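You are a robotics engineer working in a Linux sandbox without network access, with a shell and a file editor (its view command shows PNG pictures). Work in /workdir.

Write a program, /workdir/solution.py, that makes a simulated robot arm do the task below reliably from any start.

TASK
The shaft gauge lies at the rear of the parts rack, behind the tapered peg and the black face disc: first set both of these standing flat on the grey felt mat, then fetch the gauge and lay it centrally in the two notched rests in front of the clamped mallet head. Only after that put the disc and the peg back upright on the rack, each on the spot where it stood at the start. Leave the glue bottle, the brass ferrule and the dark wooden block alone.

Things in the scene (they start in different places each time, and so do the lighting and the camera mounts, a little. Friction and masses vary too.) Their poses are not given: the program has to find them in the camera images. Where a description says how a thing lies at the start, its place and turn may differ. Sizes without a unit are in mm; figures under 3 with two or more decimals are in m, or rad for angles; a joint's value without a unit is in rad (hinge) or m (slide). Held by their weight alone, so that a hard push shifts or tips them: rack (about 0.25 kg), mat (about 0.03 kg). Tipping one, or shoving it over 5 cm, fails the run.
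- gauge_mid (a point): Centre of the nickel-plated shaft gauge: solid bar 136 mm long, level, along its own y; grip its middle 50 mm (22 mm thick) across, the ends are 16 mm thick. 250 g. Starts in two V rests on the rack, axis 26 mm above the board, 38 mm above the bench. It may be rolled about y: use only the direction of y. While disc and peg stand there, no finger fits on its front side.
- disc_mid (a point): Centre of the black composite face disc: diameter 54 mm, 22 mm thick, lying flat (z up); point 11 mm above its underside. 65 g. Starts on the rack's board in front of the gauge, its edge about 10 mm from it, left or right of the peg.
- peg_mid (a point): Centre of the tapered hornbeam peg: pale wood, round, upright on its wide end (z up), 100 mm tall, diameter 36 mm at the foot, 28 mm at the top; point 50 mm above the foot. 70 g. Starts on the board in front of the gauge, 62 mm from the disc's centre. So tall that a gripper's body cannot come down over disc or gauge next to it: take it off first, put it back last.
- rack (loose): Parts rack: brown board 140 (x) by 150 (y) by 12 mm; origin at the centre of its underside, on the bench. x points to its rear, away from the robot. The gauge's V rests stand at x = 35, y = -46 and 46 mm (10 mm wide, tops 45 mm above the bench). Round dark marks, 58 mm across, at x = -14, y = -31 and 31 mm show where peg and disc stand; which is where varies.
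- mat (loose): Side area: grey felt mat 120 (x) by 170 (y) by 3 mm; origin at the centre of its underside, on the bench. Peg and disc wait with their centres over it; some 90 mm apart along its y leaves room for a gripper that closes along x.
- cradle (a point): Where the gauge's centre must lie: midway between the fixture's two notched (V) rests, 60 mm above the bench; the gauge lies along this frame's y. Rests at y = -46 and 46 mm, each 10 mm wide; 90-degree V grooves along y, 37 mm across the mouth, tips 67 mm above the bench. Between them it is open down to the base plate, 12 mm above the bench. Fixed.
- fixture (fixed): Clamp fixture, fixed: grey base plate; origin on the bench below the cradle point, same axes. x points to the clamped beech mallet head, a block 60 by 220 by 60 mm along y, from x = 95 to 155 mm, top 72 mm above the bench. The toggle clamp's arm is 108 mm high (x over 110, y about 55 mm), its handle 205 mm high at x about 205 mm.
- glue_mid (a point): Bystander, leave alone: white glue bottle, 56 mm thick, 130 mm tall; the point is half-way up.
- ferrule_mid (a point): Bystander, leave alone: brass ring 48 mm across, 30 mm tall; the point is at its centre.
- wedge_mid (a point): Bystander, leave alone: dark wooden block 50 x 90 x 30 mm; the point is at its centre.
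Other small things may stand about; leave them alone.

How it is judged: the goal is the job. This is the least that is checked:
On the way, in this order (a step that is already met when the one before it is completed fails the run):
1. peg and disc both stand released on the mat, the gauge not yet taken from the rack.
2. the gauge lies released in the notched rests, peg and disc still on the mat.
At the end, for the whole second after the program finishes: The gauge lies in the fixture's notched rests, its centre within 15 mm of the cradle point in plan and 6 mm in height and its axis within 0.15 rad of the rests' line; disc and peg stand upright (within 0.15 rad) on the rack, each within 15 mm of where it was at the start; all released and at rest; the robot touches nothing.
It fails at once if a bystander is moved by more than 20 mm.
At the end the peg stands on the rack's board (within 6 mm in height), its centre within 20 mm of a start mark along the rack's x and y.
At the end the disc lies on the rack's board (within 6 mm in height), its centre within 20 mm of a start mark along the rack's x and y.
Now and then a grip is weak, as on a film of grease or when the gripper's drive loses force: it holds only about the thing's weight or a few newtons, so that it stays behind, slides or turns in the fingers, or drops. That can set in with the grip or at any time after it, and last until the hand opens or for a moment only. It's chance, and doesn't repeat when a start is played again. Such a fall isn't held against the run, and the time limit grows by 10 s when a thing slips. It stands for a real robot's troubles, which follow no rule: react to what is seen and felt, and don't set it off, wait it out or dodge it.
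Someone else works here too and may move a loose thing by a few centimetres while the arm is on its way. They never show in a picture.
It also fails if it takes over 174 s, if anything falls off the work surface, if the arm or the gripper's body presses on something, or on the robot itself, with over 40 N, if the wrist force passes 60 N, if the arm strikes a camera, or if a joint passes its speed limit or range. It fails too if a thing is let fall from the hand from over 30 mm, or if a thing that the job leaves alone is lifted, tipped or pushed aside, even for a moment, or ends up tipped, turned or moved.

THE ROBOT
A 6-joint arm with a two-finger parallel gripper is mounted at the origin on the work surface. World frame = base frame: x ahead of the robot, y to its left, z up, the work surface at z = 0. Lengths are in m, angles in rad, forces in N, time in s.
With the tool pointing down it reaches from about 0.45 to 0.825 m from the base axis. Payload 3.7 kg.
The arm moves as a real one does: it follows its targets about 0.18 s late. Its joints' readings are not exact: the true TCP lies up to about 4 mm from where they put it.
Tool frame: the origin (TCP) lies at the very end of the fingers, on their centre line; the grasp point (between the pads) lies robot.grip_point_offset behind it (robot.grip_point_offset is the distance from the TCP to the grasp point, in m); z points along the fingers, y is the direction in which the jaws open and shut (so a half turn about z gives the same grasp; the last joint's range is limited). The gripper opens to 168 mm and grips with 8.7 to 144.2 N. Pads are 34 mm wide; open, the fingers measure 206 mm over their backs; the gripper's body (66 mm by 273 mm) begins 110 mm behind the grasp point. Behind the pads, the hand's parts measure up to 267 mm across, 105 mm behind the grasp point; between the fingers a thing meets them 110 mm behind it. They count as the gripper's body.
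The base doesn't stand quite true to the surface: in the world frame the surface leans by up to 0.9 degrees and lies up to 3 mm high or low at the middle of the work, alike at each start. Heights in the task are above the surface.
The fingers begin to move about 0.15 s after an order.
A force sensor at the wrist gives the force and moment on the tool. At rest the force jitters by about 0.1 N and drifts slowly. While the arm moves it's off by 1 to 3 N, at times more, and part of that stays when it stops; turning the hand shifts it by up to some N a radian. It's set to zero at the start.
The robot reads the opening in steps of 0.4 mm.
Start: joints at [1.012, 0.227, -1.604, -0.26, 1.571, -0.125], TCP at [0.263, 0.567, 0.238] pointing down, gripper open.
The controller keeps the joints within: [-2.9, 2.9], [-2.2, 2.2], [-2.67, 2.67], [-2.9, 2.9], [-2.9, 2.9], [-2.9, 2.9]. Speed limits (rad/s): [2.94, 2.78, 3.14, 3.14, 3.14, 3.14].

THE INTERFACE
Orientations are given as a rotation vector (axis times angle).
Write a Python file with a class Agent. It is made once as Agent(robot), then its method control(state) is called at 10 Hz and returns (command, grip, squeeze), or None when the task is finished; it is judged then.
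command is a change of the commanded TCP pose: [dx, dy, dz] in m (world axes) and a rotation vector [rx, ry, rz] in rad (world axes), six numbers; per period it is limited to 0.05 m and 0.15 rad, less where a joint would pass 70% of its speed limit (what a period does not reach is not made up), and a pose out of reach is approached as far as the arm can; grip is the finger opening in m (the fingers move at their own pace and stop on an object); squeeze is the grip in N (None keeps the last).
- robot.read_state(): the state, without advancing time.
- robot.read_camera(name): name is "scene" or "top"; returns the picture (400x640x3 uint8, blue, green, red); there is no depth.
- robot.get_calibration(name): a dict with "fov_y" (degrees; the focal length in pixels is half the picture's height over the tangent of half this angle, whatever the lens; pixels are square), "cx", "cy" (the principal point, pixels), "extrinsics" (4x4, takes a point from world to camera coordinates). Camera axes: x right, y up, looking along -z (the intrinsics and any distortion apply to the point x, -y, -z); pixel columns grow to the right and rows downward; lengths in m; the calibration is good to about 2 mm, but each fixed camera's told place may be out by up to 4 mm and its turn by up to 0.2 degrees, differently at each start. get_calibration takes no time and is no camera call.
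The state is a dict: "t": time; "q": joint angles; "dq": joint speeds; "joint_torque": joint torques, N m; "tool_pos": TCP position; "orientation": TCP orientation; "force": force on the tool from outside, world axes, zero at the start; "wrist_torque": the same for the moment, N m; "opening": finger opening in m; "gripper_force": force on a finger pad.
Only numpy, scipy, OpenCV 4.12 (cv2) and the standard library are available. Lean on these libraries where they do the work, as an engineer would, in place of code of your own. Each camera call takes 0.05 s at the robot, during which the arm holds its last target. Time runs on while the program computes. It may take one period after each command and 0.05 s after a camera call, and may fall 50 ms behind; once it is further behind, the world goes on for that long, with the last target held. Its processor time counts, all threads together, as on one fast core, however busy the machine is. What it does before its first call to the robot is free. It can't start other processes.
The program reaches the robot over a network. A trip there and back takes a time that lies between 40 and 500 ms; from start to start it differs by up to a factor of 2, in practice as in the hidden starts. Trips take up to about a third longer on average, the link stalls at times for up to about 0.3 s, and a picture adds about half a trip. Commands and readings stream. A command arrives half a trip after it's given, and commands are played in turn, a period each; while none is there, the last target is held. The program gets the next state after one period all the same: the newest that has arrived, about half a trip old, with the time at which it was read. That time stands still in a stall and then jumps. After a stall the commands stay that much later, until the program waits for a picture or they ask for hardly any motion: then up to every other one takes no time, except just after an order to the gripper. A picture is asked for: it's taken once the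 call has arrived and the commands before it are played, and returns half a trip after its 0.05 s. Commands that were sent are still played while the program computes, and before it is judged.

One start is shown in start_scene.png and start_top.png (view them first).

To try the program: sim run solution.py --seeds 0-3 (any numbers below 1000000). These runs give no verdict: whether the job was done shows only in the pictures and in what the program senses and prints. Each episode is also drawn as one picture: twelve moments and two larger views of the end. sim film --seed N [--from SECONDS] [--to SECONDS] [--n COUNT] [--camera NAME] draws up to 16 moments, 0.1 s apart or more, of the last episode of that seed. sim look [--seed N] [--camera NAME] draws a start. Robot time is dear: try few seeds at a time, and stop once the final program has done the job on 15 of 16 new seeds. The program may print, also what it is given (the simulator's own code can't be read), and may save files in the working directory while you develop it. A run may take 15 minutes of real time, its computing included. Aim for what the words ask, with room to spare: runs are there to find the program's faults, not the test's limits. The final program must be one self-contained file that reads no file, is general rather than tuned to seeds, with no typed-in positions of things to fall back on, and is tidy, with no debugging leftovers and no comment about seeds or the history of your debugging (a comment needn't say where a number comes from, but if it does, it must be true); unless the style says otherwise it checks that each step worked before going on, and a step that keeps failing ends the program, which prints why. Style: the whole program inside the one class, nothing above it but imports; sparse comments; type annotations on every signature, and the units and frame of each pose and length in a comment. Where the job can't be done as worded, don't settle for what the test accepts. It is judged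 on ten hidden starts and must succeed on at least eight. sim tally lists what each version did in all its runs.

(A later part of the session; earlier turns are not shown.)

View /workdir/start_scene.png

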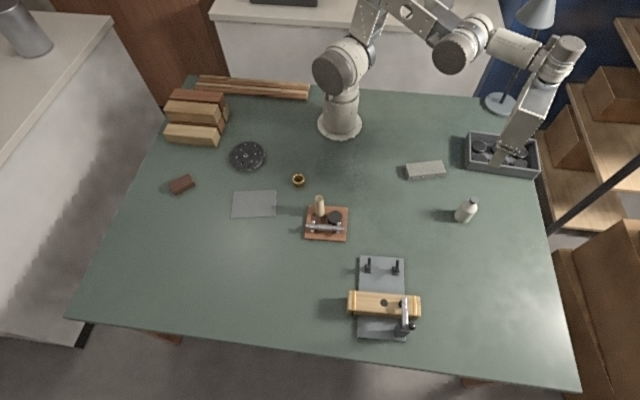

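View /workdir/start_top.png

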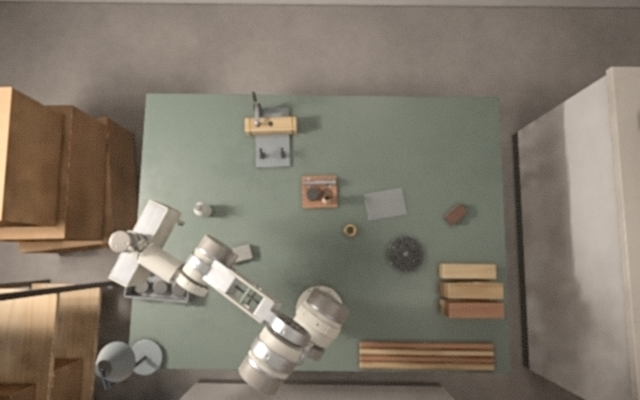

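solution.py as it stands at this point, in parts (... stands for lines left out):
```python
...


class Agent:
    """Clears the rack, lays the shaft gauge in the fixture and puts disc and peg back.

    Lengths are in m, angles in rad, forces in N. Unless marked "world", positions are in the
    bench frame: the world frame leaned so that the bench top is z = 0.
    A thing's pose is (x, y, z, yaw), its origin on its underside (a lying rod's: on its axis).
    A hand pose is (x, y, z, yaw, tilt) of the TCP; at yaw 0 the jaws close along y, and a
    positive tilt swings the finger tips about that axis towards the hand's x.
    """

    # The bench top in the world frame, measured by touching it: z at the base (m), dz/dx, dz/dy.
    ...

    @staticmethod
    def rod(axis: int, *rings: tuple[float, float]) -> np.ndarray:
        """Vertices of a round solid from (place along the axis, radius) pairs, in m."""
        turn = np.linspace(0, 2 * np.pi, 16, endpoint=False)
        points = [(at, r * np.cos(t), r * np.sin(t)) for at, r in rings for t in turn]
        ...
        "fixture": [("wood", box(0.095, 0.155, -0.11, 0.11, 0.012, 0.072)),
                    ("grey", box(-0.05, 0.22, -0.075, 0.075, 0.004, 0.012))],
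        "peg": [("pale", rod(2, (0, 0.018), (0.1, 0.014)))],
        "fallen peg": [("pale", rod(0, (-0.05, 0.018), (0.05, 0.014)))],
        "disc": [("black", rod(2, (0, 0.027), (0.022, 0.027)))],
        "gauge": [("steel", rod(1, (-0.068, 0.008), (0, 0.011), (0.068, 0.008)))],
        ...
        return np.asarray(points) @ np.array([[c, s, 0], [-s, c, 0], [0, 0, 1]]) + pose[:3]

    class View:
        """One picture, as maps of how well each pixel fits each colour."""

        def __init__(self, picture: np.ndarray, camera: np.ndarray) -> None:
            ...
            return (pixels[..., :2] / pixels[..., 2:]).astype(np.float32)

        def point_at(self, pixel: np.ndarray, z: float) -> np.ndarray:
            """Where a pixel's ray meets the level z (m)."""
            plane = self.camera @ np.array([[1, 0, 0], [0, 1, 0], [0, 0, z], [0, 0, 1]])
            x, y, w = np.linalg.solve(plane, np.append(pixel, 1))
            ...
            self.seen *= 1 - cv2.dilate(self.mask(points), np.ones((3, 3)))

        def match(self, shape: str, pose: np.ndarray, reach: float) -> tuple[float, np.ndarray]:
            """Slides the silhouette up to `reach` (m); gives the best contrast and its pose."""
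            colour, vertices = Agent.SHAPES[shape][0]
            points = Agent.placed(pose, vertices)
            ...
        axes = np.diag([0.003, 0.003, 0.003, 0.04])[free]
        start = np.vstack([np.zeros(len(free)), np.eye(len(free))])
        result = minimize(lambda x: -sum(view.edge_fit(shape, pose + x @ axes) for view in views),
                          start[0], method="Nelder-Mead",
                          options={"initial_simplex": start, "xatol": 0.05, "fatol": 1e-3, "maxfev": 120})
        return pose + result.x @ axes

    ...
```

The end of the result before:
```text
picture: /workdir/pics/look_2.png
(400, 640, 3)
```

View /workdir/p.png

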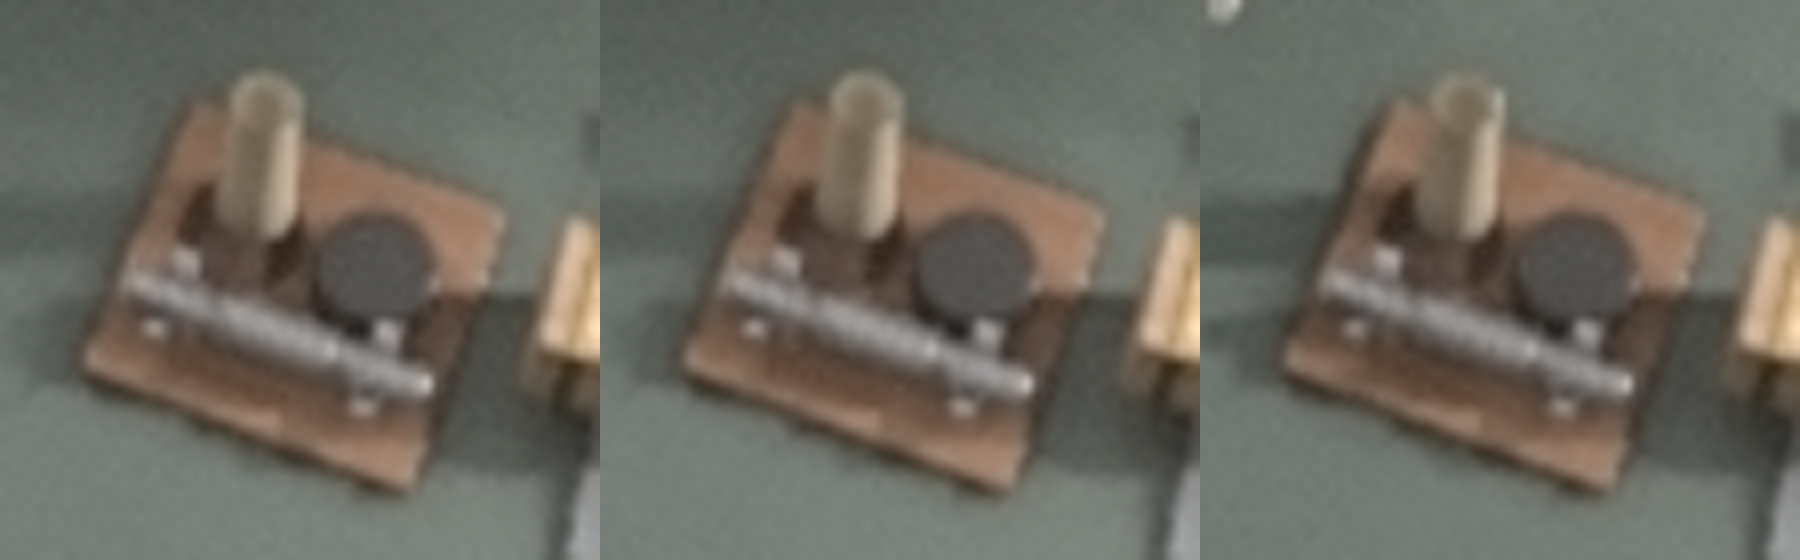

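```bash
cd /workdir; cat > solution.py <<'E'
import copy
from collections import deque
from collections.abc import Generator, Iterable
from itertools import pairwise, product
from typing import Any

import cv2
import numpy as np
from scipy.ndimage import map_coordinates
from scipy.optimize import minimize
from scipy.spatial import KDTree
from scipy.spatial.transform import Rotation


class Agent:
    """Clears the rack, lays the shaft gauge in the fixture and puts disc and peg back.

    Lengths are in m, angles in rad, forces in N. Unless marked otherwise, positions are in the
    bench frame: the world frame leaned so that the bench top is z = 0.
    A thing's pose is (x, y, z, yaw), its origin on its underside (a lying rod's: on its axis).
    A hand pose is (x, y, z, yaw, tilt) of the TCP; at yaw 0 the jaws close along y, and a
    positive tilt swings the finger tips about the jaws' axis towards the hand's x.
    """

    type Steps[Result] = Generator[np.ndarray, None, Result]

    class Setback(Exception):
        """A step went wrong in a way that another try may mend."""

    class Failure(Exception):
        """The job cannot go on."""

    @staticmethod
    def box(x0: float, x1: float, y0: float, y1: float, z0: float, z1: float) -> np.ndarray:
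        return np.array(list(product((x0, x1), (y0, y1), (z0, z1))))

    @staticmethod
    def rod(axis: int, *rings: tuple[float, float]) -> np.ndarray:
        """Vertices of a round solid from (place along the axis, radius) pairs, in m."""
        turn = np.linspace(0, 2 * np.pi, 16, endpoint=False)
        points = [(at, r * np.cos(t), r * np.sin(t)) for at, r in rings for t in turn]
        return np.roll(points, axis, axis=1)

    # The bench top in the world frame, measured by touch: z at the base (m), dz/dx, dz/dy.
    BENCH = (-0.0074, 0.0157, 0.0019)
    AREA = (0.28, 0.88, -0.66, 0.66)  # m, the x and y ranges that are searched and mapped
    CELL = 0.004  # m, of the height map
    # The arm, m: shoulder height, upper arm and forearm (each), side offset, wrist link, tool.
    SHOULDER, LIMB, OFFSET, WRIST, TOOL = 0.31, 0.33, 0.078, 0.23, 0.313

    # Convex solids that are looked for, as (colour, vertices in m in the thing's own frame).
    SHAPES = {
        "rack": [("board", box(-0.07, 0.07, -0.075, 0.075, 0.004, 0.012))],
        "mat": [("grey", box(-0.06, 0.06, -0.085, 0.085, 0, 0.003))],
        "fixture": [("grey", box(-0.05, 0.22, -0.075, 0.075, 0.004, 0.012)),
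                    ("wood", box(0.095, 0.155, -0.11, 0.11, 0.012, 0.072))],
        "peg": [("pale", rod(2, (0, 0.018), (0.1, 0.014)))],
        "fallen peg": [("pale", rod(0, (-0.05, 0.018), (0.05, 0.014)))],
        "disc": [("black", rod(2, (0, 0.027), (0.022, 0.027)))],
        "gauge": [("steel", rod(1, (-0.068, 0.008), (0, 0.011), (0.068, 0.008)))],
        "bottle": [("white", rod(2, (0, 0.028), (0.095, 0.028), (0.13, 0.012)))],
    }
    # Further solids that are in the way (m, own frame): V rests, clamp arm, clamp handle.
    FITTINGS = {
        "rack": [box(0.017, 0.053, 0.041, 0.051, 0.012, 0.045),
                 box(0.017, 0.053, -0.051, -0.041, 0.012, 0.045)],
        "fixture": [box(-0.021, 0.021, 0.041, 0.051, 0.012, 0.067),
                    box(-0.021, 0.021, -0.051, -0.041, 0.012, 0.067),
                    box(0.11, 0.215, 0.04, 0.07, 0.012, 0.108),
                    box(0.18, 0.225, 0.04, 0.07, 0.1, 0.205)],
    }
    PARTS = ("peg", "disc", "gauge")
    MARK = (-0.014, 0.031)  # m, rack frame: x and |y| of the start marks
    GAUGE_SEAT = (0.035, 0, 0.038)  # m, rack frame
    CRADLE = (0, 0, 0.06)  # m, fixture frame
    MAT_SPOT = 0.047  # m, mat frame: |y| of the waiting places
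    GRIP_HEIGHT = {"peg": 0.055, "disc": 0.007, "gauge": -0.01}  # m, TCP above the part's origin
    WIDTH = {"peg": 0.0316, "disc": 0.054, "gauge": 0.022}  # m, where it is gripped
    JAWS = {"peg": 0.074, "disc": 0.084, "gauge": 0.056}  # m, opening to reach around it
    SQUEEZE = {"peg": 14.0, "disc": 14.0, "gauge": 18.0}  # low, so a part yields when set down
    FOUND = 0.3  # least colour contrast of a thing that is there
    TRIES = 4

    @staticmethod
    def placed(pose: np.ndarray, points: Any) -> np.ndarray:
        """Points (m) from the frame of `pose` to the bench frame."""
        c, s = np.cos(pose[3]), np.sin(pose[3])
        return np.asarray(points) @ np.array([[c, s, 0], [-s, c, 0], [0, 0, 1]]) + pose[:3]

    @staticmethod
    def local(pose: np.ndarray, point: np.ndarray) -> np.ndarray:
        """A point (m) from the bench frame to the frame of `pose`."""
        return Rotation.from_euler("z", -pose[3]).apply(point[:3] - pose[:3])

    @staticmethod
    def apart(a: np.ndarray, b: np.ndarray) -> float:
        """Distance in plan, m."""
        return float(np.linalg.norm(a[:2] - b[:2]))

    @staticmethod
    def askew(yaw: float, other: float) -> float:
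        """The angle between two undirected lines."""
        return abs((yaw - other + np.pi / 2) % np.pi - np.pi / 2)

    class View:
        """One picture, as maps of how well each pixel fits each colour."""

        def __init__(self, picture: np.ndarray, camera: np.ndarray, empty: "Agent.View | None") -> None:
            self.camera = camera  # 3 x 4, bench frame (m) to homogeneous pixels
            self.seen = np.ones(picture.shape[:2], np.float32)
            bgr = picture + np.float32(4)
            bgr /= np.median(bgr[self.mask(Agent.box(*Agent.AREA, 0, 0)) > 0][::7], axis=0)
            grey = cv2.cvtColor(bgr, cv2.COLOR_BGR2GRAY)
            # Tints relative to the bench's own change little in shadow or in coloured light.
            soft = cv2.GaussianBlur(grey, (0, 0), 1.3)
            red, blue = (cv2.GaussianBlur(bgr[..., i] - bgr[..., 1], (0, 0), 0.5) / soft for i in (2, 0))
            light, ramp = np.log(grey), self.ramp
            self.light, self.red, self.blue = light, red, blue
            pale = (ramp(red, 0.02, 0.13) * ramp(red, 0.33, 0.19) * ramp(blue, 0.02, -0.07)
                    * ramp(light, -0.7, -0.3))
            self.colours = {
                "grey": ramp(blue, 0.01, 0.11),
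                "wood": ramp(blue, 0.0, -0.12),
                "board": ramp(red, 0.04, 0.3) * ramp(blue, 0.05, 0.0),
                "pale": cv2.morphologyEx(pale, cv2.MORPH_OPEN, np.ones((3, 3))),
                "black": (ramp(light, 0.0, -0.3) * ramp(blue, -0.12, 0.0)
                          * ramp(red, 0.02, 0.07) * ramp(red, 0.36, 0.18)),
                "steel": ramp(blue, -0.06, 0.04) * ramp(light, -0.5, -0.1),
                "white": ramp(red, 0.01, 0.08) * ramp(blue, -0.05, 0.0) * ramp(light, -0.3, 0.2),
            }

        @staticmethod
        def ramp(value: np.ndarray, zero: float, one: float) -> np.ndarray:
            return np.clip((value - zero) / (one - zero), 0, 1)

        def project(self, points: np.ndarray) -> np.ndarray:
            pixels = points @ self.camera[:, :3].T + self.camera[:, 3]
            return (pixels[..., :2] / pixels[..., 2:]).astype(np.float32)

        def point_at(self, pixel: np.ndarray, z: float) -> np.ndarray:
            """Where a pixel's ray meets the level z (m)."""
            plane = self.camera @ np.array([[1, 0, 0], [0, 1, 0], [0, 0, z], [0, 0, 1]])
            x, y, w = np.linalg.solve(plane, np.append(pixel, 1))
            return np.array([x / w, y / w, z])

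        def at_level(self, pose: np.ndarray, z: float) -> np.ndarray:
            """The pose at level z (m) that looks the same from this camera."""
            return np.append(self.point_at(self.project(pose[:3]), z), pose[3])

        def mask(self, points: np.ndarray) -> np.ndarray:
            hull = np.rint(cv2.convexHull(self.project(points))).astype(np.int32)
            return cv2.fillConvexPoly(np.zeros(self.seen.shape, np.uint8), hull, 1)

        def without(self, solids: Iterable[np.ndarray]) -> "Agent.View":
            """This view with what the solids (vertices, m) cover left out."""
            hidden = np.zeros(self.seen.shape, np.uint8)
            for solid in solids:
                hidden |= self.mask(solid)
            view = copy.copy(self)
            view.seen = self.seen * (1 - cv2.dilate(hidden, np.ones((3, 3))))
            return view

        def share_seen(self, solid: np.ndarray) -> float:
            return cv2.mean(self.seen, self.mask(solid))[0]

        def match(self, shape: str, pose: np.ndarray, reach: float) -> tuple[float, np.ndarray]:
            """Slides the silhouette up to `reach` (m); gives the best contrast and its pose."""
            solids = [Agent.placed(pose, vertices) for _, vertices in Agent.SHAPES[shape]]
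            middle = np.vstack(solids).mean(axis=0)
            centre = self.project(middle)
            half, slide = (np.ceil(np.abs(self.project(points) - centre).max(axis=0)).astype(int)
                           for points in (np.vstack(solids), middle + reach * Agent.box(-1, 1, -1, 1, 0, 0)))
            half += 4
            window = (2 * (half + slide) + 1).tolist(), centre.tolist()
            seen = cv2.getRectSubPix(self.seen, *window)
            contrast = 0
            for (colour, _), solid in zip(Agent.SHAPES[shape], solids):
                hull = np.rint(16 * (cv2.convexHull(self.project(solid)) - centre + half)).astype(np.int32)
                inside = cv2.fillConvexPoly(np.zeros(2 * half[::-1] + 1, np.float32), hull, 1, shift=4)
                ring = cv2.dilate(inside, np.ones((7, 7))) - inside
                fit = cv2.getRectSubPix(self.colours[colour], *window) * seen
                for sign, part in ((1, inside), (-1, ring)):
                    area = np.maximum(cv2.matchTemplate(seen, part, cv2.TM_CCORR), 0.5 * part.sum())
                    contrast += sign * cv2.matchTemplate(fit, part, cv2.TM_CCORR) / area / len(solids)
            _, best, _, pixel = cv2.minMaxLoc(contrast)
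            shift = self.point_at(centre + pixel - slide, middle[2]) - middle
            return best, pose + np.append(shift, 0)

        def search(self, shape: str, poses: Iterable[Any], reach: float) -> tuple[float, np.ndarray]:
            return max((self.match(shape, np.array(pose), reach) for pose in poses), key=lambda m: m[0])

        def search_bench(self, shape: str, z: float, yaws: Iterable[float]) -> tuple[float, np.ndarray]:
            x0, x1, y0, y1 = Agent.AREA
            tiles = product(np.arange(x0 + 0.1, x1, 0.2), np.arange(y0 + 0.11, y1, 0.22), [z], yaws)
            _, pose = self.search(shape, tiles, 0.11)
            return self.match(shape, pose, 0.02)

        def edge_fit(self, shape: str, pose: np.ndarray) -> float:
            """How well the silhouette lies on edges of the right colour."""
            total = 0.0
            for colour, vertices in Agent.SHAPES[shape]:
                hull = cv2.convexHull(self.project(Agent.placed(pose, vertices)))[:, 0]
                side = np.roll(hull, -1, axis=0) - hull
                length = np.linalg.norm(side, axis=1) + 1e-6
                along = hull[:, None] + side[:, None] * (np.arange(16)[:, None] + 0.5) / 16
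                outward = (side[:, ::-1] * (1, -1) / length[:, None])[:, None]
                probes = along + np.multiply.outer((-2, -0.8, 0.8, 2), outward)  # pixels
                fit, light, seen = (map_coordinates(image, [probes[..., 1], probes[..., 0]], order=1)
                                    for image in (self.colours[colour], self.light, self.seen))
                step = (fit[0] + fit[1] - fit[2] - fit[3]) / 2
                step += 0.3 * np.tanh(np.abs(light[1] - light[2]) / 0.3)
                total += (step * seen.min(axis=0)).mean(axis=1) @ length / length.sum()
            return total

    def __init__(self, robot: Any) -> None:
        self.robot = robot
        self.state = robot.read_state()
        self.lean = Rotation.from_rotvec([self.BENCH[2], -self.BENCH[1], 0])
        self.origin = np.array([0, 0, self.BENCH[0]])  # m, world frame: the bench frame's origin
        self.doubt = np.eye(2) * 0.005**2  # m^2, covariance of that origin's x and y
        self.cameras = {name: self.camera_matrix(name) for name in ("scene", "top")}
        self.first: dict[str, Agent.View] = {}
        self.poses: dict[str, np.ndarray] = {}  # things whose place is known
        self.homes: dict[str, np.ndarray] = {}  # m, rack frame
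        self.clutter = np.zeros(0)  # m, height map of the things without a model
        self.fallen = False
        self.held: str | None = None
        self.grip, self.squeeze = self.state["opening"], self.SQUEEZE["peg"]
        self.hand = self.read_hand()  # the commanded hand pose
        self.parking = self.hand.copy()
        self.steps = self.job()

    def control(self, state: dict[str, Any]) -> tuple[np.ndarray, float, float] | None:
        self.state = state
        try:
            return next(self.steps), self.grip, self.squeeze
        except StopIteration:
            self.report("done")
        except self.Failure as failure:
            self.report(f"stopped: {failure}")
        return None

    def report(self, text: str) -> None:
        print(f"{self.state['t']:.1f} s: {text}")

    # Seeing

    def camera_matrix(self, name: str) -> np.ndarray:
        calibration = self.robot.get_calibration(name)
        focal = 200 / np.tan(np.radians(calibration["fov_y"]) / 2)
        lens = np.array([[focal, 0, -calibration["cx"]], [0, -focal, -calibration["cy"]], [0, 0, -1]])
        to_world = np.vstack([np.c_[self.lean.as_matrix(), self.origin], (0, 0, 0, 1)])
        return lens @ np.asarray(calibration["extrinsics"])[:3] @ to_world

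    def picture(self, name: str) -> View:
        view = self.View(self.robot.read_camera(name), self.cameras[name], self.first.get(name))
        return view.without(self.robot_solids(self.hand))

    def shape(self, name: str) -> str:
        return "fallen peg" if name == "peg" and self.fallen else name

    def solids(self, *names: str) -> list[np.ndarray]:
        """Vertices (m) of those of the named things whose place is known."""
        return [self.placed(self.poses[name], vertices) for name in names if name in self.poses
                for vertices in [v for _, v in self.SHAPES[self.shape(name)]] + self.FITTINGS.get(name, [])]

    def distractions(self, name: str) -> list[np.ndarray]:
        """Solids that could cover the named thing or be taken for it."""
        if name not in self.PARTS:
            return self.solids("fixture", "peg")
        others = self.solids(*(part for part in self.PARTS if part != name)) + self.solids("fixture")[1:]
        return others + (self.solids("rack")[1:] if name != "peg" else [])

    def refine(self, views: list[View], shape: str, pose: np.ndarray) -> np.ndarray:
        """Fits a pose's place in plan, and its yaw unless the thing is round, to the edges."""
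        axes = np.diag([0.003, 0.003, 0, 0.05])[[0, 1] if shape in ("peg", "disc") else [0, 1, 3]]
        simplex = np.vstack([np.zeros(len(axes)), np.eye(len(axes))])
        best = minimize(lambda x: -sum(view.edge_fit(shape, pose + x @ axes) for view in views),
                        simplex[0], method="Nelder-Mead",
                        options={"initial_simplex": simplex, "xatol": 0.08, "fatol": 0.002, "maxfev": 90})
        return pose + best.x @ axes

    def survey(self) -> None:
        """Finds everything at the start and brings the two cameras into agreement."""
        scene, top = self.picture("scene"), self.picture("top")
        gaps = []
        for name in ("fixture", "rack", "mat"):
            known = self.solids(*self.poses)
            view, other = scene.without(known), top.without(known)
            contrast, pose = view.search_bench(name, 0, np.linspace(-0.6, 0.6, 7))
            if contrast < 0.7 * self.FOUND:
                raise self.Failure(f"cannot find the {name}")
            self.poses[name] = pose = self.refine([view], name, pose)
            second = self.refine([other], name, other.match(name, pose, 0.02)[1])
            gaps.append(second[:3] - pose[:3])
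            pose[3] = (2 * pose[3] + second[3]) / 3
        gap = np.median(gaps, axis=0)  # m
        self.origin += 0.4 * gap
        self.cameras["top"][:, 3] += self.cameras["top"][:, :3] @ gap
        self.first = {"scene": scene, "top": top}

        rack = self.poses["rack"]
        self.poses["gauge"] = np.append(self.placed(rack, self.GAUGE_SEAT), rack[3])
        marks = [np.append(self.placed(rack, (self.MARK[0], y, 0.012)), 0)
                 for y in (self.MARK[1], -self.MARK[1])]
        for part in ("peg", "disc"):
            view = scene.without(self.distractions(part) if part == "disc" else [])
            contrast, pose = view.search(part, marks, 0.025)
            if contrast < self.FOUND:
                raise self.Failure(f"cannot find the {part} on the rack")
            self.poses[part] = self.refine([view], part, pose)
            home = self.local(rack, self.poses[part])
            # A part that starts at the very rim of its mark goes back a little further in.
            mark = np.array([self.MARK[0], np.copysign(self.MARK[1], home[1]), 0.012])
            self.homes[part] = mark + np.clip(home - mark, -0.014, 0.014)
        self.map_bystanders([scene, top])

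    def map_bystanders(self, views: list[View]) -> None:
        self.poses.pop("bottle", None)
        views = [view.without(self.solids(*self.poses)) for view in views]
        contrast, pose = max((view.search_bench("bottle", 0, [0]) for view in views), key=lambda m: m[0])
        if contrast > 0.8 * self.FOUND:
            self.poses["bottle"] = pose
        cells = self.cells()
        tinted = [cv2.remap(np.hypot(view.red, view.blue) * view.seen, view.project(cells + (0, 0, 0.015)),
                            None, cv2.INTER_LINEAR) > 0.08 for view in views]
        both = np.logical_and(*tinted).astype(np.float32)
        self.clutter = 0.035 * cv2.morphologyEx(both, cv2.MORPH_OPEN, np.ones((4, 4)))

    def look(self, *parts: str) -> Steps[None]:
        """Follows rack, mat and the named parts; a part that is not where it should be is lost."""
        yield from self.wait(2)
        view = self.picture("scene")
        for name in ("rack", "mat"):
            self.follow_base(view, name)
        for part in parts:
            if part in self.poses and view.share_seen(self.solids(part)[0]) > 0.45:
                self.follow_part(view, part)

    def follow_base(self, view: View, name: str) -> None:
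        old, solid = self.poses[name], self.solids(name)[0]
        view = view.without(self.distractions(name))
        if view.share_seen(solid) < 0.4:
            return
        contrast, new = view.search(name, [old + (0, 0, 0, turn) for turn in (0, -0.2, 0.2)], 0.06)
        new = self.refine([view], name, new)
        if contrast < self.FOUND or view.edge_fit(name, new) < 1.1 * view.edge_fit(name, old):
            return
        riders = [part for part in self.PARTS
                  if part in self.poses and self.over(name, self.poses[part], 0)]
        for part in riders:
            pose = self.poses[part]
            self.poses[part] = np.append(self.placed(new, self.local(old, pose)), pose[3] + new[3] - old[3])
        self.poses[name] = new

    def follow_part(self, view: View, part: str) -> None:
        old, shape = self.poses[part], self.shape(part)
        clear = view.share_seen(self.solids(part)[0]) > 0.9
        view = view.without(self.distractions(part))
        contrast, new = view.match(shape, old, 0.06)
        new = self.refine([view], shape, new)
        moved = self.apart(new, old) > 0.01 or self.askew(new[3], old[3]) > 0.15
        if contrast < self.FOUND:
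            if clear:
                del self.poses[part]
        elif not moved:
            if clear:
                self.poses[part] = new
        elif shape == "disc" or (shape == "peg" and self.looks_upright(view, new, contrast)):
            self.poses[part] = view.at_level(new, self.floor(new))
        else:
            del self.poses[part]

    def looks_upright(self, view: View, pose: np.ndarray, contrast: float) -> bool:
        lying = [view.at_level(pose + (0, 0, 0.05, yaw), 0.02) for yaw in np.arange(0, np.pi, 0.26)]
        return contrast > view.search("fallen peg", lying, 0.03)[0] + 0.05

    def recover(self, part: str) -> Steps[None]:
        """Moves the arm aside and searches the whole bench for a lost part with both cameras."""
        side = -np.sign(self.hand[1]) or 1
        yield from self.travel(self.parking * (1, side, 1, side, 0))
        yield from self.look(*self.PARTS)
        views = [self.picture(name).without(self.distractions(part)) for name in ("scene", "top")]
        found = []
        for shape in ("peg", "fallen peg") if part == "peg" else (part,):
            lying = shape in ("fallen peg", "gauge")
            yaws = np.arange(0, np.pi, 0.26) if lying else [0]
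            _, seen = views[0].search_bench(shape, 0.015 * lying, yaws)
            rest = self.floor(seen) + (self.WIDTH[part] / 2 if lying else 0)
            for z, flip in product(rest + np.arange(4) * 0.015, (0, np.pi) if shape == "fallen peg" else [0]):
                pose = self.refine(views, shape, views[0].at_level(seen, z) + (0, 0, 0, flip))
                found.append((sum(view.edge_fit(shape, pose) for view in views), shape, pose))
        _, shape, pose = max(found, key=lambda f: f[0])
        if views[0].match(shape, pose, 0.01)[0] < self.FOUND:
            raise self.Setback(f"cannot see the {part}")
        self.poses[part] = pose
        if part == "peg":
            self.fallen = shape == "fallen peg"
        self.map_bystanders(views)
        self.report(f"found the {shape} at {pose.round(3)}")

    def calibrate(self, taken: np.ndarray, left: np.ndarray, seen: np.ndarray) -> None:
        """Corrects the camera-to-hand offset from where a part is seen after the hand has left it."""
        miss = seen[:2] - left[:2]  # m
        if np.linalg.norm(miss) > 0.016:
            return
        # The jaws centre a part only along their axis; across it the part keeps its offset.
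        before, after = (np.array([np.cos(hand[3]), np.sin(hand[3])]) for hand in (taken, left))
        effect = np.outer(after, before) - np.eye(2)
        gain = self.doubt @ effect.T @ np.linalg.inv(effect @ self.doubt @ effect.T + np.eye(2) * 0.0025**2)
        shift = gain @ miss
        self.doubt += np.eye(2) * 0.0015**2 - gain @ effect @ self.doubt
        self.origin += self.lean.apply(np.append(shift, 0))
        self.hand[:2] -= shift

    # Geometry

    def over(self, name: str, pose: np.ndarray, margin: float) -> bool:
        """Whether a pose lies over the named thing's base, at least `margin` (m) from its rim."""
        base, point = self.SHAPES[name][0][1][:, :2], self.local(self.poses[name], pose)[:2]
        return bool(np.all(point > base.min(axis=0) + margin) and np.all(point < base.max(axis=0) - margin))

    def floor(self, pose: np.ndarray) -> float:
        """The height (m) of the flat surface under a pose."""
        return max([self.SHAPES[name][0][1][:, 2].max() for name in ("rack", "mat", "fixture")
                    if self.over(name, pose, 0)], default=0.0)

    def cells(self) -> np.ndarray:
        x0, x1, y0, y1 = self.AREA
        grid = np.meshgrid(np.arange(x0, x1, self.CELL), np.arange(y0, y1, self.CELL), 0.0)
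        return np.stack(grid, axis=-1)[:, :, 0]

    def obstacles(self, ignore: str | None = None) -> np.ndarray:
        """Points (m) on the tops of everything on the bench."""
        points, heights = self.cells(), self.clutter.copy()
        for solid in self.solids(*(name for name in self.poses if name != ignore)):
            hull = cv2.convexHull(np.rint((solid[:, :2] - self.AREA[::2]) / self.CELL).astype(np.int32))
            heights = np.maximum(heights, cv2.fillConvexPoly(np.zeros_like(heights), hull, solid[:, 2].max()))
        points[..., 2] = heights
        return points[heights > 0]

    @staticmethod
    def attitude(hand: np.ndarray) -> Rotation:
        return Rotation.from_euler("ZYX", [hand[3], -hand[4], np.pi])

    def hand_boxes(self, opening: float) -> list[np.ndarray]:
        """Fingers, body and wrist, m in the tool frame."""
        half = opening / 2
        return [self.box(-0.017, 0.017, half, half + 0.019, -0.12, 0),
                self.box(-0.017, 0.017, -half - 0.019, -half, -0.12, 0),
                self.box(-0.033, 0.033, -0.137, 0.137, -0.225, -0.116),
                self.box(-0.04, 0.04, -0.04, 0.04, -0.36, -0.22)]

    def arm(self, hand: np.ndarray) -> tuple[np.ndarray, bool]:
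        """Shoulder, elbow and both wrist joints (m) for a hand pose, and whether it is in reach."""
        pointing = self.attitude(hand).apply((0, 0, 1))
        outer = hand[:3] - self.TOOL * pointing
        heading = np.arctan2(outer[1], outer[0]) - np.arcsin(self.OFFSET / max(np.hypot(*outer[:2]), 0.1))
        sideways = np.array([-np.sin(heading), np.cos(heading), 0])
        link = np.cross(pointing, sideways)
        inner = outer - self.WRIST * link / np.linalg.norm(link)
        shoulder = self.OFFSET * sideways + (0, 0, self.SHOULDER)
        span = np.linalg.norm(inner - shoulder)
        bend = np.sqrt(max(self.LIMB**2 - span**2 / 4, 0)) * np.cross(inner - shoulder, sideways) / span
        in_reach = (0.17 < span < 0.645 and inner[2] > 0.15 and np.hypot(*inner[:2]) > 0.15
                    and abs(hand[3] - heading) < 2.7)
        return np.array([shoulder, (shoulder + inner) / 2 + bend, inner, outer]), bool(in_reach)

    def robot_solids(self, hand: np.ndarray) -> list[np.ndarray]:
        """Vertices (m) of solids that enclose the robot and what it holds."""
        boxes = self.hand_boxes(self.WIDTH[self.held] if self.held else self.grip)
        if self.held:
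            x, z = {"peg": (0.02, 0.07), "disc": (0.028, 0.015), "gauge": (0.07, 0.005)}[self.held]  # m
            boxes.append(self.box(-x, x, -0.028, 0.028, -0.045, z))
        cube = self.box(-1, 1, -1, 1, -1, 1)
        links = [np.vstack([a + size * cube, b + size * cube])
                 for (a, b), size in zip(pairwise(self.arm(hand)[0]), (0.1, 0.07, 0.045))]
        return [self.attitude(hand).apply(box) + hand[:3] for box in boxes] + links

    def room(self, hand: np.ndarray, opening: float, obstacles: np.ndarray) -> float:
        """The least distance (m) from hand and wrist to what they could strike; negative on a hit."""
        joints, in_reach = self.arm(hand)
        if not (in_reach and self.arm(hand + (0, 0, 0.12, 0, 0))[1]):
            return -1.0
        lowest = hand[2] - 0.017 * abs(np.sin(hand[4]))
        near = obstacles[(obstacles[:, 2] > lowest - 0.003)
                         & (np.linalg.norm(obstacles[:, :2] - hand[:2], axis=1) < 0.2 + abs(hand[4]) / 2)]
        if not len(near):
            return 1.0
        points = self.attitude(hand).inv().apply(near - hand[:3])
        gaps = [np.maximum(box[0] - points, points - box[-1]).max(axis=1).min()
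                for box in self.hand_boxes(opening)]
        wrist = np.linspace(joints[2], joints[3], 5)[:, None]
        return min(*gaps, np.linalg.norm(near - wrist, axis=2).min() - 0.07)

    def choose(self, part: str, hands: Iterable[np.ndarray], yaw: float) -> tuple[float, np.ndarray]:
        """Merit and pose of the hand pose that has room and is nearest to the wished-for yaw."""
        obstacles = self.obstacles(part)
        return max(((min(self.room(hand, self.JAWS[part], obstacles), 0.014)
                     - 0.003 * self.askew(hand[3], yaw) - 0.0002 * abs(hand[3] - self.hand[3]), hand)
                    for hand in hands), key=lambda choice: choice[0])

    def hands_for(self, part: str, pose: np.ndarray) -> list[np.ndarray]:
        """Upright hand poses that hold a part at `pose`."""
        z = max(pose[2] + self.GRIP_HEIGHT[part], self.floor(pose) + 0.005)
        if part == "gauge":
            yaws = pose[3] + np.pi * np.arange(-2.5, 2)
        else:
            yaws = self.poses["rack"][3] + np.pi / 12 * np.arange(-9, 10)
        return [np.array([*pose[:2], z, yaw, 0]) for yaw in yaws if abs(yaw) < 2.1]

    def plan_grasp(self, part: str) -> np.ndarray:
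        if part not in self.poses:
            raise self.Setback(f"the {part} is not where it was")
        pose = self.poses[part]
        hands = self.hands_for(part, pose)
        if self.shape(part) == "fallen peg":
            # Taken aslant from its top end, the peg can be swung upright in one go.
            at = self.placed(pose, (self.GRIP_HEIGHT[part] - 0.05, 0, 0.001))
            hands = [np.array([*at, pose[3] + turns * np.pi, tilt if turns % 2 else -tilt])
                     for tilt in (0.75, 0.6, 0.45, 0.3) for turns in range(-3, 3)]
        return self.require_room(part, *self.choose(part, hands, 0))

    def plan_release(self, part: str, goal: str, grasp: np.ndarray) -> np.ndarray:
        if grasp[4]:
            tilt = grasp[4] - np.copysign(np.pi / 2 + 0.04, grasp[4])
            spots = [self.target(part, "mat"), np.append(grasp[:2], (self.floor(grasp), 0))]
            hands = [self.sideways(spot[:3] + (0, 0, self.GRIP_HEIGHT[part]), tilt, side)
                     for spot in spots for side in (1, -1)]
            return self.require_room(part, *self.choose(part, hands, hands[0][3]))
        # A quarter turn between grasp and release shows the camera's offset along both axes.
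        yaw = grasp[3] + np.pi / 2 if (part, goal) == ("peg", "mat") else 0
        return self.require_room(part, *self.choose(part, self.hands_for(part, self.target(part, goal)), yaw))

    def sideways(self, point: np.ndarray, tilt: float, side: int) -> np.ndarray:
        """The hand pose at a point (m) that tilts across the arm's plane, where tilt is freest."""
        lateral = self.OFFSET + side * self.TOOL * np.sin(tilt)
        heading = np.arctan2(point[1], point[0]) - np.arcsin(np.clip(lateral / np.hypot(*point[:2]), -1, 1))
        return np.array([*point, heading + side * np.pi / 2, tilt])

    def require_room(self, part: str, merit: float, hand: np.ndarray) -> np.ndarray:
        if merit < -0.008:
            raise self.Setback(f"no room for the hand around the {part}")
        return hand

    def target(self, part: str, goal: str) -> np.ndarray:
        """The pose a part is to take."""
        base = self.poses[goal]
        if goal != "mat":
            return np.append(self.placed(base, self.CRADLE if part == "gauge" else self.homes[part]), base[3])
        ends = [np.append(self.placed(base, (0, y, 0.003)), 0) for y in (self.MAT_SPOT, -self.MAT_SPOT)]
        other = self.poses.get("peg" if part == "disc" else "disc")
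        if other is not None and self.over("mat", other, -0.02):
            return max(ends, key=lambda end: self.apart(end, other))
        # The disc is gripped low, so it gets the roomier end.
        ends.sort(key=lambda end: self.choose("disc", self.hands_for("disc", end), 0)[0])
        return ends[part == "disc"]

    def in_place(self, part: str, goal: str) -> bool:
        if part not in self.poses or self.shape(part) == "fallen peg":
            return False
        pose = self.poses[part]
        if goal == "mat":
            return self.over("mat", pose, 0.015)
        target = self.target(part, goal)
        return (self.apart(pose, target) < 0.008 and abs(pose[2] - target[2]) < 0.01
                and (part != "gauge" or self.askew(pose[3], target[3]) < 0.1))

    # Moving

    def read_hand(self) -> np.ndarray:
        position = self.lean.inv().apply(self.state["tool_pos"] - self.origin)
        yaw, pitch, _ = (self.lean.inv() * Rotation.from_rotvec(self.state["orientation"])).as_euler("ZYX")
        return np.array([*position, yaw, -pitch])

    def step(self, hand: np.ndarray) -> Steps[None]:
        """Commands a hand pose for one period."""
        turn = (self.attitude(hand) * self.attitude(self.hand).inv()).as_rotvec()
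        command = self.lean.apply([hand[:3] - self.hand[:3], turn]).ravel()
        self.hand = hand.copy()
        yield command
        if self.held and self.state["opening"] < self.WIDTH[self.held] - 0.009:
            part, self.held = self.held, None
            raise self.Setback(f"the {part} slipped from the fingers")

    def wait(self, periods: int) -> Steps[None]:
        for _ in range(periods):
            yield from self.step(self.hand)

    def path(self, start: np.ndarray, end: np.ndarray, shares: np.ndarray) -> np.ndarray:
        """Hand poses between two others, on an arc about the robot's base."""
        a, b = (np.array([np.hypot(*p[:2]), np.arctan2(p[1], p[0]), *p[2:]]) for p in (start, end))
        poses = a + np.outer(shares, b - a)
        poses[:, :2] = poses[:, :1] * np.c_[np.cos(poses[:, 1]), np.sin(poses[:, 1])]
        return poses

    def glide(self, end: np.ndarray, speed: float = 0.36) -> Steps[None]:
        """Moves smoothly at a mean speed (m/s); backs off if the hand bumps into something."""
        start = self.hand
        distance, (yaw, tilt) = np.linalg.norm(end[:3] - start[:3]), np.abs(end[3:] - start[3:])
        seconds = max(distance / speed, 2.2 * np.sqrt(distance), yaw / 0.9, tilt / 0.45)
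        shares = np.linspace(0, 1, int(np.ceil(seconds * 10 - 0.01)) + 1)[1:]
        before = self.state["force"]
        for hand in self.path(start, end, shares**2 * (3 - 2 * shares)):
            yield from self.step(hand)
            if end[2] <= start[2] and np.linalg.norm(self.state["force"] - before) > 14:
                yield from self.step(self.read_hand() + (0, 0, 0.005, 0, 0))
                raise self.Setback("the hand bumped into something")

    def settle(self) -> Steps[None]:
        """Waits for the arm to arrive, and makes up for any motion that the controller cut."""
        goal = self.hand
        for _ in range(3):
            since = self.state["t"]
            while self.state["t"] < since + 1.5 or np.abs(self.state["dq"]).max() > 0.02:
                if np.all(np.abs(self.read_hand() - goal) < (0.0012, 0.0012, 0.0012, 0.015, 0.015)):
                    return
                yield from self.wait(1)
            self.hand = self.read_hand()
            yield from self.glide(goal, 0.05)
        raise self.Setback("the arm does not reach its pose")

    def safe_height(self, start: np.ndarray, end: np.ndarray) -> float:
        """The TCP height (m) at which the hand and its load clear all between two hand poses."""
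        obstacles = self.obstacles()
        gap, _ = KDTree(self.path(start, end, np.linspace(0, 1, 40))[:, :2]).query(obstacles[:, :2])
        below = obstacles[gap < 0.1, 2].max(initial=0.05)
        hang = {None: 0, "peg": 0.07, "disc": 0.02, "gauge": 0.03}[self.held]
        return max(below + hang, obstacles[gap < 0.19, 2].max(initial=0.13) - 0.116) + 0.025

    def rise(self, z: float) -> Steps[None]:
        if z > self.hand[2]:
            yield from self.glide(np.array([*self.hand[:2], z, *self.hand[3:]]), 0.16)

    def travel(self, end: np.ndarray) -> Steps[None]:
        """Goes over everything to the hand pose `end`, or to a safe height above it."""
        z = self.safe_height(self.hand, end)
        yield from self.rise(z)
        upright = (1, 1, 1, 1, 0)
        end = np.array([*end[:2], max(z, end[2]), *end[3:]])
        if self.apart(self.hand, end) > 0.03 or abs(self.hand[3] - end[3]) > 0.2:
            yield from self.glide(self.hand * upright)
            yield from self.glide(end * upright)
        yield from self.glide(end)

    def lookout(self, hand: np.ndarray, solid: np.ndarray) -> np.ndarray:
        """An upright hand pose near `hand` that leaves a solid in the scene camera's sight."""
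        view = copy.copy(self.first["scene"])
        view.seen = np.ones_like(view.seen)
        away = view.point_at(view.project(hand[:3]), hand[2] - 0.1)[:2] - hand[:2]
        options = []
        for back, lift in ((0, 0), (0.04, 0), (0.08, 0), (0.12, 0), (0.1, 0.06), (0.14, 0.1)):  # m
            option = np.array([*(hand[:2] + back * away / np.linalg.norm(away)), 0, hand[3], 0])
            option[:2] *= max(1, 0.38 / np.hypot(*option[:2]))
            option[2] = max(self.safe_height(option, hand), 0.13) + lift
            options.append((view.without(self.robot_solids(option)).share_seen(solid), option))
            if options[-1][0] > 0.97:
                break
        return max(options, key=lambda o: o[0])[1]

    def move_jaws(self, opening: float) -> Steps[None]:
        """Moves the fingers gently to an opening (m) and waits until they stand still."""
        for self.grip in np.linspace(self.state["opening"], opening, 7)[1:]:
            yield from self.wait(1)
        readings: deque[tuple[float, float]] = deque(maxlen=3)
        for _ in range(25):
            yield from self.wait(1)
            state = self.state
            if not readings or state["t"] > readings[-1][0]:
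                readings.append((state["t"], state["opening"]))
            still = len(readings) == 3 and np.ptp([width for _, width in readings]) < 0.0005
            if abs(state["opening"] - opening) < 0.003 or (still and not opening and state["gripper_force"] > 2):
                return

    def lower(self, end: np.ndarray, beyond: float) -> Steps[np.ndarray]:
        """Lowers the load until it is felt to touch, at most `beyond` (m) below the hand pose `end`.

        Gives the force of the touch (N, world frame), zero if there was none.
        """
        forces = deque([self.state["force"]] * 6, maxlen=6)
        waited = 0
        while waited < 3:
            left = self.hand[2] - end[2] + beyond
            drop = min(left, np.clip(0.2 * (left - beyond - 0.003), 0.0007, 0.003))
            yield from self.step(self.hand - (0, 0, drop, 0, 0))
            push = self.state["force"] - np.median(forces, axis=0)
            if push[2] > 3.5:
                yield from self.step(np.array([*self.hand[:2], self.read_hand()[2], *self.hand[3:]]))
                return push
            forces.append(self.state["force"])
            waited += left < 1e-6 and (self.read_hand()[2] < self.hand[2] + 0.001 or self.at_rest())
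        return np.zeros(3)

    def at_rest(self) -> bool:
        return bool(np.abs(self.state["dq"]).max() < 0.004)

    # The job

    def pick(self, part: str) -> Steps[np.ndarray]:
        """Grips a part; gives the hand pose of the grasp."""
        self.grip, self.squeeze = self.JAWS[part], self.SQUEEZE[part]
        yield from self.travel(self.lookout(self.plan_grasp(part), self.solids(part)[0]))
        yield from self.look(*self.PARTS)
        grasp = self.plan_grasp(part)
        yield from self.travel(grasp)
        yield from self.glide(np.array([*grasp[:2], self.solids(part)[0][:, 2].max() + 0.03, *grasp[3:]]), 0.16)
        yield from self.look(part)
        if self.apart(self.plan_grasp(part), grasp) > 0.006:
            raise self.Setback(f"the {part} has moved")
        yield from self.settle()
        yield from self.glide(grasp, 0.07)
        yield from self.settle()
        yield from self.move_jaws(0)
        excess = self.state["opening"] - self.WIDTH[part]  # m
        if abs(excess) > 0.005:
            raise self.Setback(f"the fingers did not close on the {part} as they should")
        if self.shape(part) == "fallen peg" and excess > 0.0013:
            self.poses[part][3] -= np.copysign(np.pi, self.poses[part][3])
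            raise self.Setback("the peg lies the other way round")
        self.held = part
        del self.poses[part]
        return grasp

    def place(self, part: str, goal: str, grasp: np.ndarray) -> Steps[None]:
        release = self.plan_release(part, goal, grasp)
        if goal != "fixture":
            spot = self.placed(self.target(part, goal), self.box(-0.04, 0.04, -0.04, 0.04, 0, 0))
            yield from self.travel(self.lookout(release, spot))
            yield from self.look(*self.PARTS)
            release = self.plan_release(part, goal, grasp)
        yield from self.travel(release)
        yield from self.glide(release + (0, 0, 0.022, 0, 0), 0.12)
        yield from self.settle()
        yield from self.lower(release, 0.008 if release[4] else 0.0025)
        self.held, self.fallen = None, self.fallen and part != "peg"
        self.poses[part] = (self.target(part, goal) if part == "gauge"
                            else np.array([*release[:2], self.floor(release), 0]))
        yield from self.move_jaws(self.JAWS[part])
        yield from self.travel(self.lookout(release, self.solids(part)[0]))
        yield from self.look(*self.PARTS)
        if part != "gauge" and part in self.poses and not release[4]:
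            self.calibrate(grasp, release, self.poses[part])

    def transfer(self, part: str, goal: str) -> Steps[None]:
        if part not in self.poses:
            yield from self.recover(part)
            return
        grasp = yield from self.pick(part)
        yield from self.place(part, goal, grasp)

    def job(self) -> Steps[None]:
        self.survey()
        stages = ((("peg", "mat"), ("disc", "mat"), ("gauge", "fixture")),
                  (("gauge", "fixture"), ("disc", "rack"), ("peg", "rack")))
        for stage in stages:
            tries = dict.fromkeys(stage, 0)
            while todo := [task for task in stage if not self.in_place(*task)]:
                part, goal = todo[0]
                tries[part, goal] += 1
                if tries[part, goal] > self.TRIES:
                    raise self.Failure(f"cannot get the {part} onto the {goal}")
                self.report(f"{part} to the {goal}")
                try:
                    yield from self.transfer(part, goal)
                except self.Setback as setback:
                    self.report(str(setback))
                    self.held = None
                    yield from self.move_jaws(self.JAWS[part])
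                    yield from self.rise(0.15)
        yield from self.settle()
E
cat > mkdbg.py <<'E'
# builds an instrumented copy of the solution for trial runs
import sys
extra=open(sys.argv[2]).read() if len(sys.argv)>2 else ''
s=open('solution.py').read()+'''
import pickle, time, os
np.set_printoptions(precision=4,suppress=True,linewidth=200)
Base=Agent
class Proxy:
    def __init__(s,r,a): s.r=r;s.a=a
    def __getattr__(s,n): return getattr(s.r,n)
    def read_camera(s,n):
        im=s.r.read_camera(n);a=s.a
        a.pics.append(dict(cam=n,im=im,t=a.state['t'],hand=a.hand.copy(),held=a.held,grip=a.grip,fallen=a.fallen,poses=copy.deepcopy(a.poses),P=a.cameras[n].copy()));return im
class Agent(Base):
    def __init__(s,robot):
        s.pics=[];s.log=[];s.cal={n:robot.get_calibration(n) for n in('scene','top')};s.cpu=0
        s.key='%d'%(abs(s.cal['scene']['extrinsics'][0,3])*1e6)
        super().__init__(Proxy(robot,s));print('key',s.key)
    def save(s): pickle.dump(dict(pics=s.pics,log=s.log,cal=s.cal,homes=s.homes,poses=s.poses),open('runs/%s.pkl'%s.key,'wb'))
    def control(s,st):
        t=time.process_time();r=super().control(st);s.cpu+=time.process_time()-t
        s.log.append((st,s.hand.copy(),s.grip,s.held))
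        if r is None:
            s.save();print('cpu',round(s.cpu,1))
            for p,g in(('gauge','fixture'),('disc','rack'),('peg','rack')):
                if p in s.poses: print(' final',p,((s.poses[p]-s.target(p,g))[:3]*1000).round(1))
        return r
    def look(s,*p):
        old=copy.deepcopy(s.poses)
        yield from super().look(*p)
        for n in old:
            if n not in s.poses: print('   %.1f lost'%s.state['t'],n)
            elif s.apart(old[n],s.poses[n])>.004: print('   %.1f moved'%s.state['t'],n,((s.poses[n]-old[n])*1000).round(1),'hand',s.hand.round(2))
        s.pics[-1]['after']=copy.deepcopy(s.poses)
        if SAVE: s.save()
    def survey(s):
        super().survey();print('  ',{k:v.round(3).tolist() for k,v in s.poses.items() if k in('rack','mat','fixture','bottle')},{k:(v[:2]*1000).round(1).tolist() for k,v in s.homes.items()},s.origin*1000)
    def calibrate(s,a,b,c):
        super().calibrate(a,b,c);print('   miss',((c[:2]-b[:2])*1000).round(1),'yaws',round(a[3],2),round(b[3],2),'origin',(s.origin[:2]*1000).round(1))
    def lower(s,end,*a):
        w=s.state['opening'];f=yield from super().lower(end,*a);print('   touch',np.round(f,1),'dz',round((s.hand[2]-end[2])*1000,1),'width',round(w*1000,1));return f
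SAVE=False
'''+extra
open(sys.argv[1],'w').write(s)
E
mkdir -p runs; python3 mkdbg.py dbg.py; cat > t3.py <<'E'
from common import *
import time,dbg
class Rb:
    def __init__(s,d):s.d=d
    def get_calibration(s,n):return s.d['cal_'+n]
    def read_state(s):return s.d['state']
    def read_camera(s,n):return s.d[n][0]
for d in load():
    a=dbg.Agent(Rb(d));t=time.process_time();a.survey();t1=time.process_time()
    g=a.plan_grasp('peg');l=a.lookout(g,a.solids('peg')[0]);r=a.plan_release('peg','mat',g);t2=time.process_time();print('  ',round(t1-t,2),round(t2-t1,2),g,l,r)
    del a.poses['peg'];print('   disc',a.choose('disc',a.hands_for('disc',a.poses['disc']),0),a.choose('disc',a.hands_for('disc',a.target('disc','mat')),0))
E
OMP_NUM_THREADS=1 python3 t3.py
```

```text
key 27987
   {'fixture': [0.503, 0.312, 0.0, 0.017], 'rack': [0.564, -0.303, 0.0, 0.226], 'mat': [0.519, 0.068, 0.0, -0.046], 'bottle': [0.428, 0.555, 0.0, 0.0]} {'peg': [-14.8, 30.1], 'disc': [-12.5, -31.4]} [-1.6141  3.0703 -7.4   ]
   1.66 0.04 [ 0.5423 -0.2772  0.067  -0.0361  0.    ] [ 0.5423 -0.2772  0.137  -0.0361  0.    ] [0.5216 0.1146 0.058  1.5347 0.    ]
   disc (np.float64(0.012565585962464937), array([ 0.5584, -0.3366,  0.019 ,  0.2257,  0.    ])) (np.float64(0.013657057920318174), array([ 0.5173,  0.0207,  0.01  , -0.0361,  0.    ]))
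key 60024
   {'fixture': [0.462, 0.349, 0.0, -0.119], 'rack': [0.568, 0.119, 0.0, -0.217], 'mat': [0.531, -0.318, 0.0, 0.111], 'bottle': [0.431, 0.585, 0.0, 0.0]} {'peg': [-28.0, -30.6], 'disc': [-9.0, 30.7]} [ 4.8424  0.392  -7.4   ]
   1.55 0.03 [0.5321 0.0956 0.067  0.045  0.    ] [0.5321 0.0956 0.137  0.045  0.    ] [ 0.5257 -0.271   0.058   1.6158  0.    ]
   disc (np.float64(0.008167660600226537), array([ 0.5659,  0.1509,  0.019 , -0.2168,  0.    ])) (np.float64(0.013646616297195857), array([ 0.5361, -0.3644,  0.01  ,  0.045 ,  0.    ]))
key 79402
   {'fixture': [0.533, -0.104, 0.0, -0.082], 'rack': [0.453, 0.331, 0.0, 0.022], 'mat': [0.532, -0.303, 0.0, -0.224], 'bottle': [0.422, 0.544, 0.0, 0.0]} {'peg': [-9.9, 31.0], 'disc': [-3.6, -33.1]} [ 3.7361 -1.6677 -7.4   ]
   1.48 0.04 [0.4422 0.3621 0.067  0.0224 0.    ] [0.4422 0.3621 0.137  0.0224 0.    ] [ 0.5428 -0.2572  0.058   1.5932  0.    ]
   disc (np.float64(0.009554112823500646), array([0.4499, 0.2982, 0.019 , 0.0224, 0.    ])) (np.float64(0.013709845855499544), array([ 0.5219, -0.3488,  0.01  ,  0.0224,  0.    ]))
key 74835
   {'fixture': [0.379, -0.319, 0.0, -0.067], 'rack': [0.483, 0.038, 0.0, -0.002], 'mat': [0.559, 0.369, 0.0, -0.224], 'bottle': [0.433, 0.591, 0.0, 0.0]} {'peg': [-28.0, 34.9], 'disc': [-13.6, -31.2]} [ 0.0726  0.6202 -7.4   ]
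   1.61 0.03 [ 0.4496  0.0726  0.067  -0.0019  0.    ] [ 0.4496  0.0726  0.137  -0.0019  0.    ] [0.5696 0.4144 0.058  1.5689 0.    ]
   disc (np.float64(0.01342838448929207), array([ 0.4692,  0.0065,  0.019 , -0.0019,  0.    ])) (np.float64(0.013766553641007222), array([ 0.5486,  0.3227,  0.01  , -0.0019,  0.    ]))
key 33601
   {'fixture': [0.477, 0.115, 0.0, -0.007], 'rack': [0.521, 0.341, 0.0, -0.477], 'mat': [0.47, -0.315, 0.0, -0.16], 'bottle': [0.436, 0.536, 0.0, 0.0]} {'peg': [-9.0, -29.0], 'disc': [-8.5, 30.9]} [ 1.2415 -1.4098 -7.4   ]
   1.67 0.04 [0.4999 0.3192 0.067  0.0469 0.    ] [0.4999 0.3192 0.137  0.0469 0.    ] [ 0.4778 -0.2683  0.058   1.6177  0.    ]
   disc (np.float64(0.009245476774360953), array([ 0.5278,  0.3722,  0.019 , -0.4767,  0.    ])) (np.float64(0.013641392896850752), array([ 0.4628, -0.3611,  0.01  ,  0.0469,  0.    ]))
key 71949
   {'fixture': [0.556, 0.174, 0.0, 0.004], 'rack': [0.384, -0.347, 0.0, 0.013], 'mat': [0.612, -0.051, 0.0, -0.171], 'bottle': [0.373, 0.465, 0.0, 0.0]} {'peg': [-15.2, -30.4], 'disc': [-12.9, 34.2]} [ 0.6943 -1.4427 -7.4   ]
   1.67 0.04 [ 0.3691 -0.3772  0.067   0.0133  0.    ] [ 0.3691 -0.3772  0.137   0.0133  0.    ] [ 0.6198 -0.0043  0.058   1.5841  0.    ]
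   disc (np.float64(0.013735263140093303), array([ 0.3706, -0.3125,  0.019 ,  0.0133,  0.    ])) (np.float64(0.013735263140093303), array([ 0.6038, -0.0969,  0.01  ,  0.0133,  0.    ]))
key 39165
   {'fixture': [0.627, -0.288, 0.0, 0.084], 'rack': [0.451, -0.078, 0.0, 0.078], 'mat': [0.569, 0.346, 0.0, -0.077], 'bottle': [0.281, 0.466, 0.0, 0.0]} {'peg': [-8.0, -29.8], 'disc': [-7.9, 31.1]} [-0.4046 -1.2474 -7.4   ]
   1.7 0.03 [ 0.4451 -0.1081  0.067   0.0777  0.    ] [ 0.4451 -0.1081  0.137   0.0777  0.    ] [0.5723 0.3925 0.058  1.6485 0.    ]
   disc (np.float64(0.009475663796004898), array([ 0.4405, -0.0473,  0.019 ,  0.0777,  0.    ])) (np.float64(0.013555126575449996), array([0.5651, 0.2988, 0.01  , 0.0777, 0.    ]))
key 54755
   {'fixture': [0.57, 0.217, 0.0, -0.104], 'rack': [0.454, 0.001, 0.0, 0.188], 'mat': [0.492, -0.329, 0.0, 0.21], 'bottle': [0.431, 0.603, 0.0, 0.0]} {'peg': [-16.2, -28.9], 'disc': [-10.8, 30.5]} [ 3.3031 -0.9875 -7.4   ]
   1.75 0.03 [ 0.4436 -0.0308  0.067  -0.0735  0.    ] [ 0.4436 -0.0308  0.137  -0.0735  0.    ] [ 0.4824 -0.2829  0.058   1.4973  0.    ]
   disc (np.float64(0.011657370083154404), array([0.4378, 0.0286, 0.019 , 0.1883, 0.    ])) (np.float64(0.013537545460682143), array([ 0.502 , -0.3749,  0.01  , -0.0735,  0.    ]))
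key 71620
   {'fixture': [0.579, -0.296, 0.0, -0.057], 'rack': [0.512, 0.318, 0.0, 0.325], 'mat': [0.48, -0.055, 0.0, -0.066], 'bottle': [0.452, 0.538, 0.0, 0.0]} {'peg': [-13.5, 35.2], 'disc': [-8.5, -32.4]} [-0.5921 -0.0308 -7.4   ]
   1.67 0.04 [0.4881 0.3475 0.067  0.0631 0.    ] [0.4881 0.3475 0.137  0.0631 0.    ] [ 0.4827 -0.0083  0.058   1.6339  0.    ]
   disc (np.float64(0.012222265506778561), array([0.5145, 0.285 , 0.019 , 0.3249, 0.    ])) (np.float64(0.013595887340510135), array([ 0.4765, -0.1021,  0.01  ,  0.0631,  0.    ]))
key 64883
   {'fixture': [0.579, 0.332, 0.0, -0.051], 'rack': [0.621, -0.093, 0.0, -0.204], 'mat': [0.439, -0.186, 0.0, 0.162], 'bottle': [0.438, 0.601, 0.0, 0.0]} {'peg': [-28.0, -42.3], 'disc': [-12.0, 29.4]} [ 1.8742 -1.0916 -7.4   ]
   1.67 0.04 [ 0.5822 -0.1282  0.067   0.0574  0.    ] [ 0.5822 -0.1282  0.137   0.0574  0.    ] [ 0.4315 -0.1397  0.058   1.6282  0.    ]
   disc (np.float64(0.009268234854314161), array([ 0.6156, -0.0619,  0.019 , -0.2044,  0.    ])) (np.float64(0.013611855186950085), array([ 0.4467, -0.2325,  0.01  ,  0.0574,  0.    ]))
key 57939
   {'fixture': [0.463, 0.301, 0.0, -0.033], 'rack': [0.434, -0.073, 0.0, -0.157], 'mat': [0.533, -0.377, 0.0, 0.166], 'bottle': [0.374, 0.418, 0.0, 0.0]} {'peg': [-14.6, 30.2], 'disc': [-9.4, -30.7]} [-0.4254 -1.1082 -7.4   ]
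   1.72 0.03 [ 0.4243 -0.0411  0.067   0.1044  0.    ] [ 0.4243 -0.0411  0.137   0.1044  0.    ] [ 0.5248 -0.3307  0.058   1.6752  0.    ]
   disc (np.float64(0.01002939941352928), array([ 0.4199, -0.1021,  0.019 ,  0.1044,  0.    ])) (np.float64(0.013480170643112358), array([ 0.5403, -0.4234,  0.01  ,  0.1044,  0.    ]))
key 67626
   {'fixture': [0.415, -0.358, 0.0, 0.007], 'rack': [0.583, 0.326, 0.0, -0.369], 'mat': [0.648, -0.108, 0.0, -0.184], 'bottle': [0.295, 0.458, 0.0, 0.0]} {'peg': [-13.6, 33.2], 'disc': [-7.5, -32.8]} [-0.6046  0.4561 -7.4   ]
   1.67 0.04 [ 0.5823  0.362   0.067  -0.1074  0.    ] [ 0.5823  0.362   0.137  -0.1074  0.    ] [ 0.6392 -0.1541  0.058   1.4634  0.    ]
   disc (np.float64(0.010774766790089376), array([ 0.5643,  0.2982,  0.019 , -0.3692,  0.    ])) (np.float64(0.01342880196200024), array([ 0.6564, -0.0617,  0.01  , -0.1074,  0.    ]))
```

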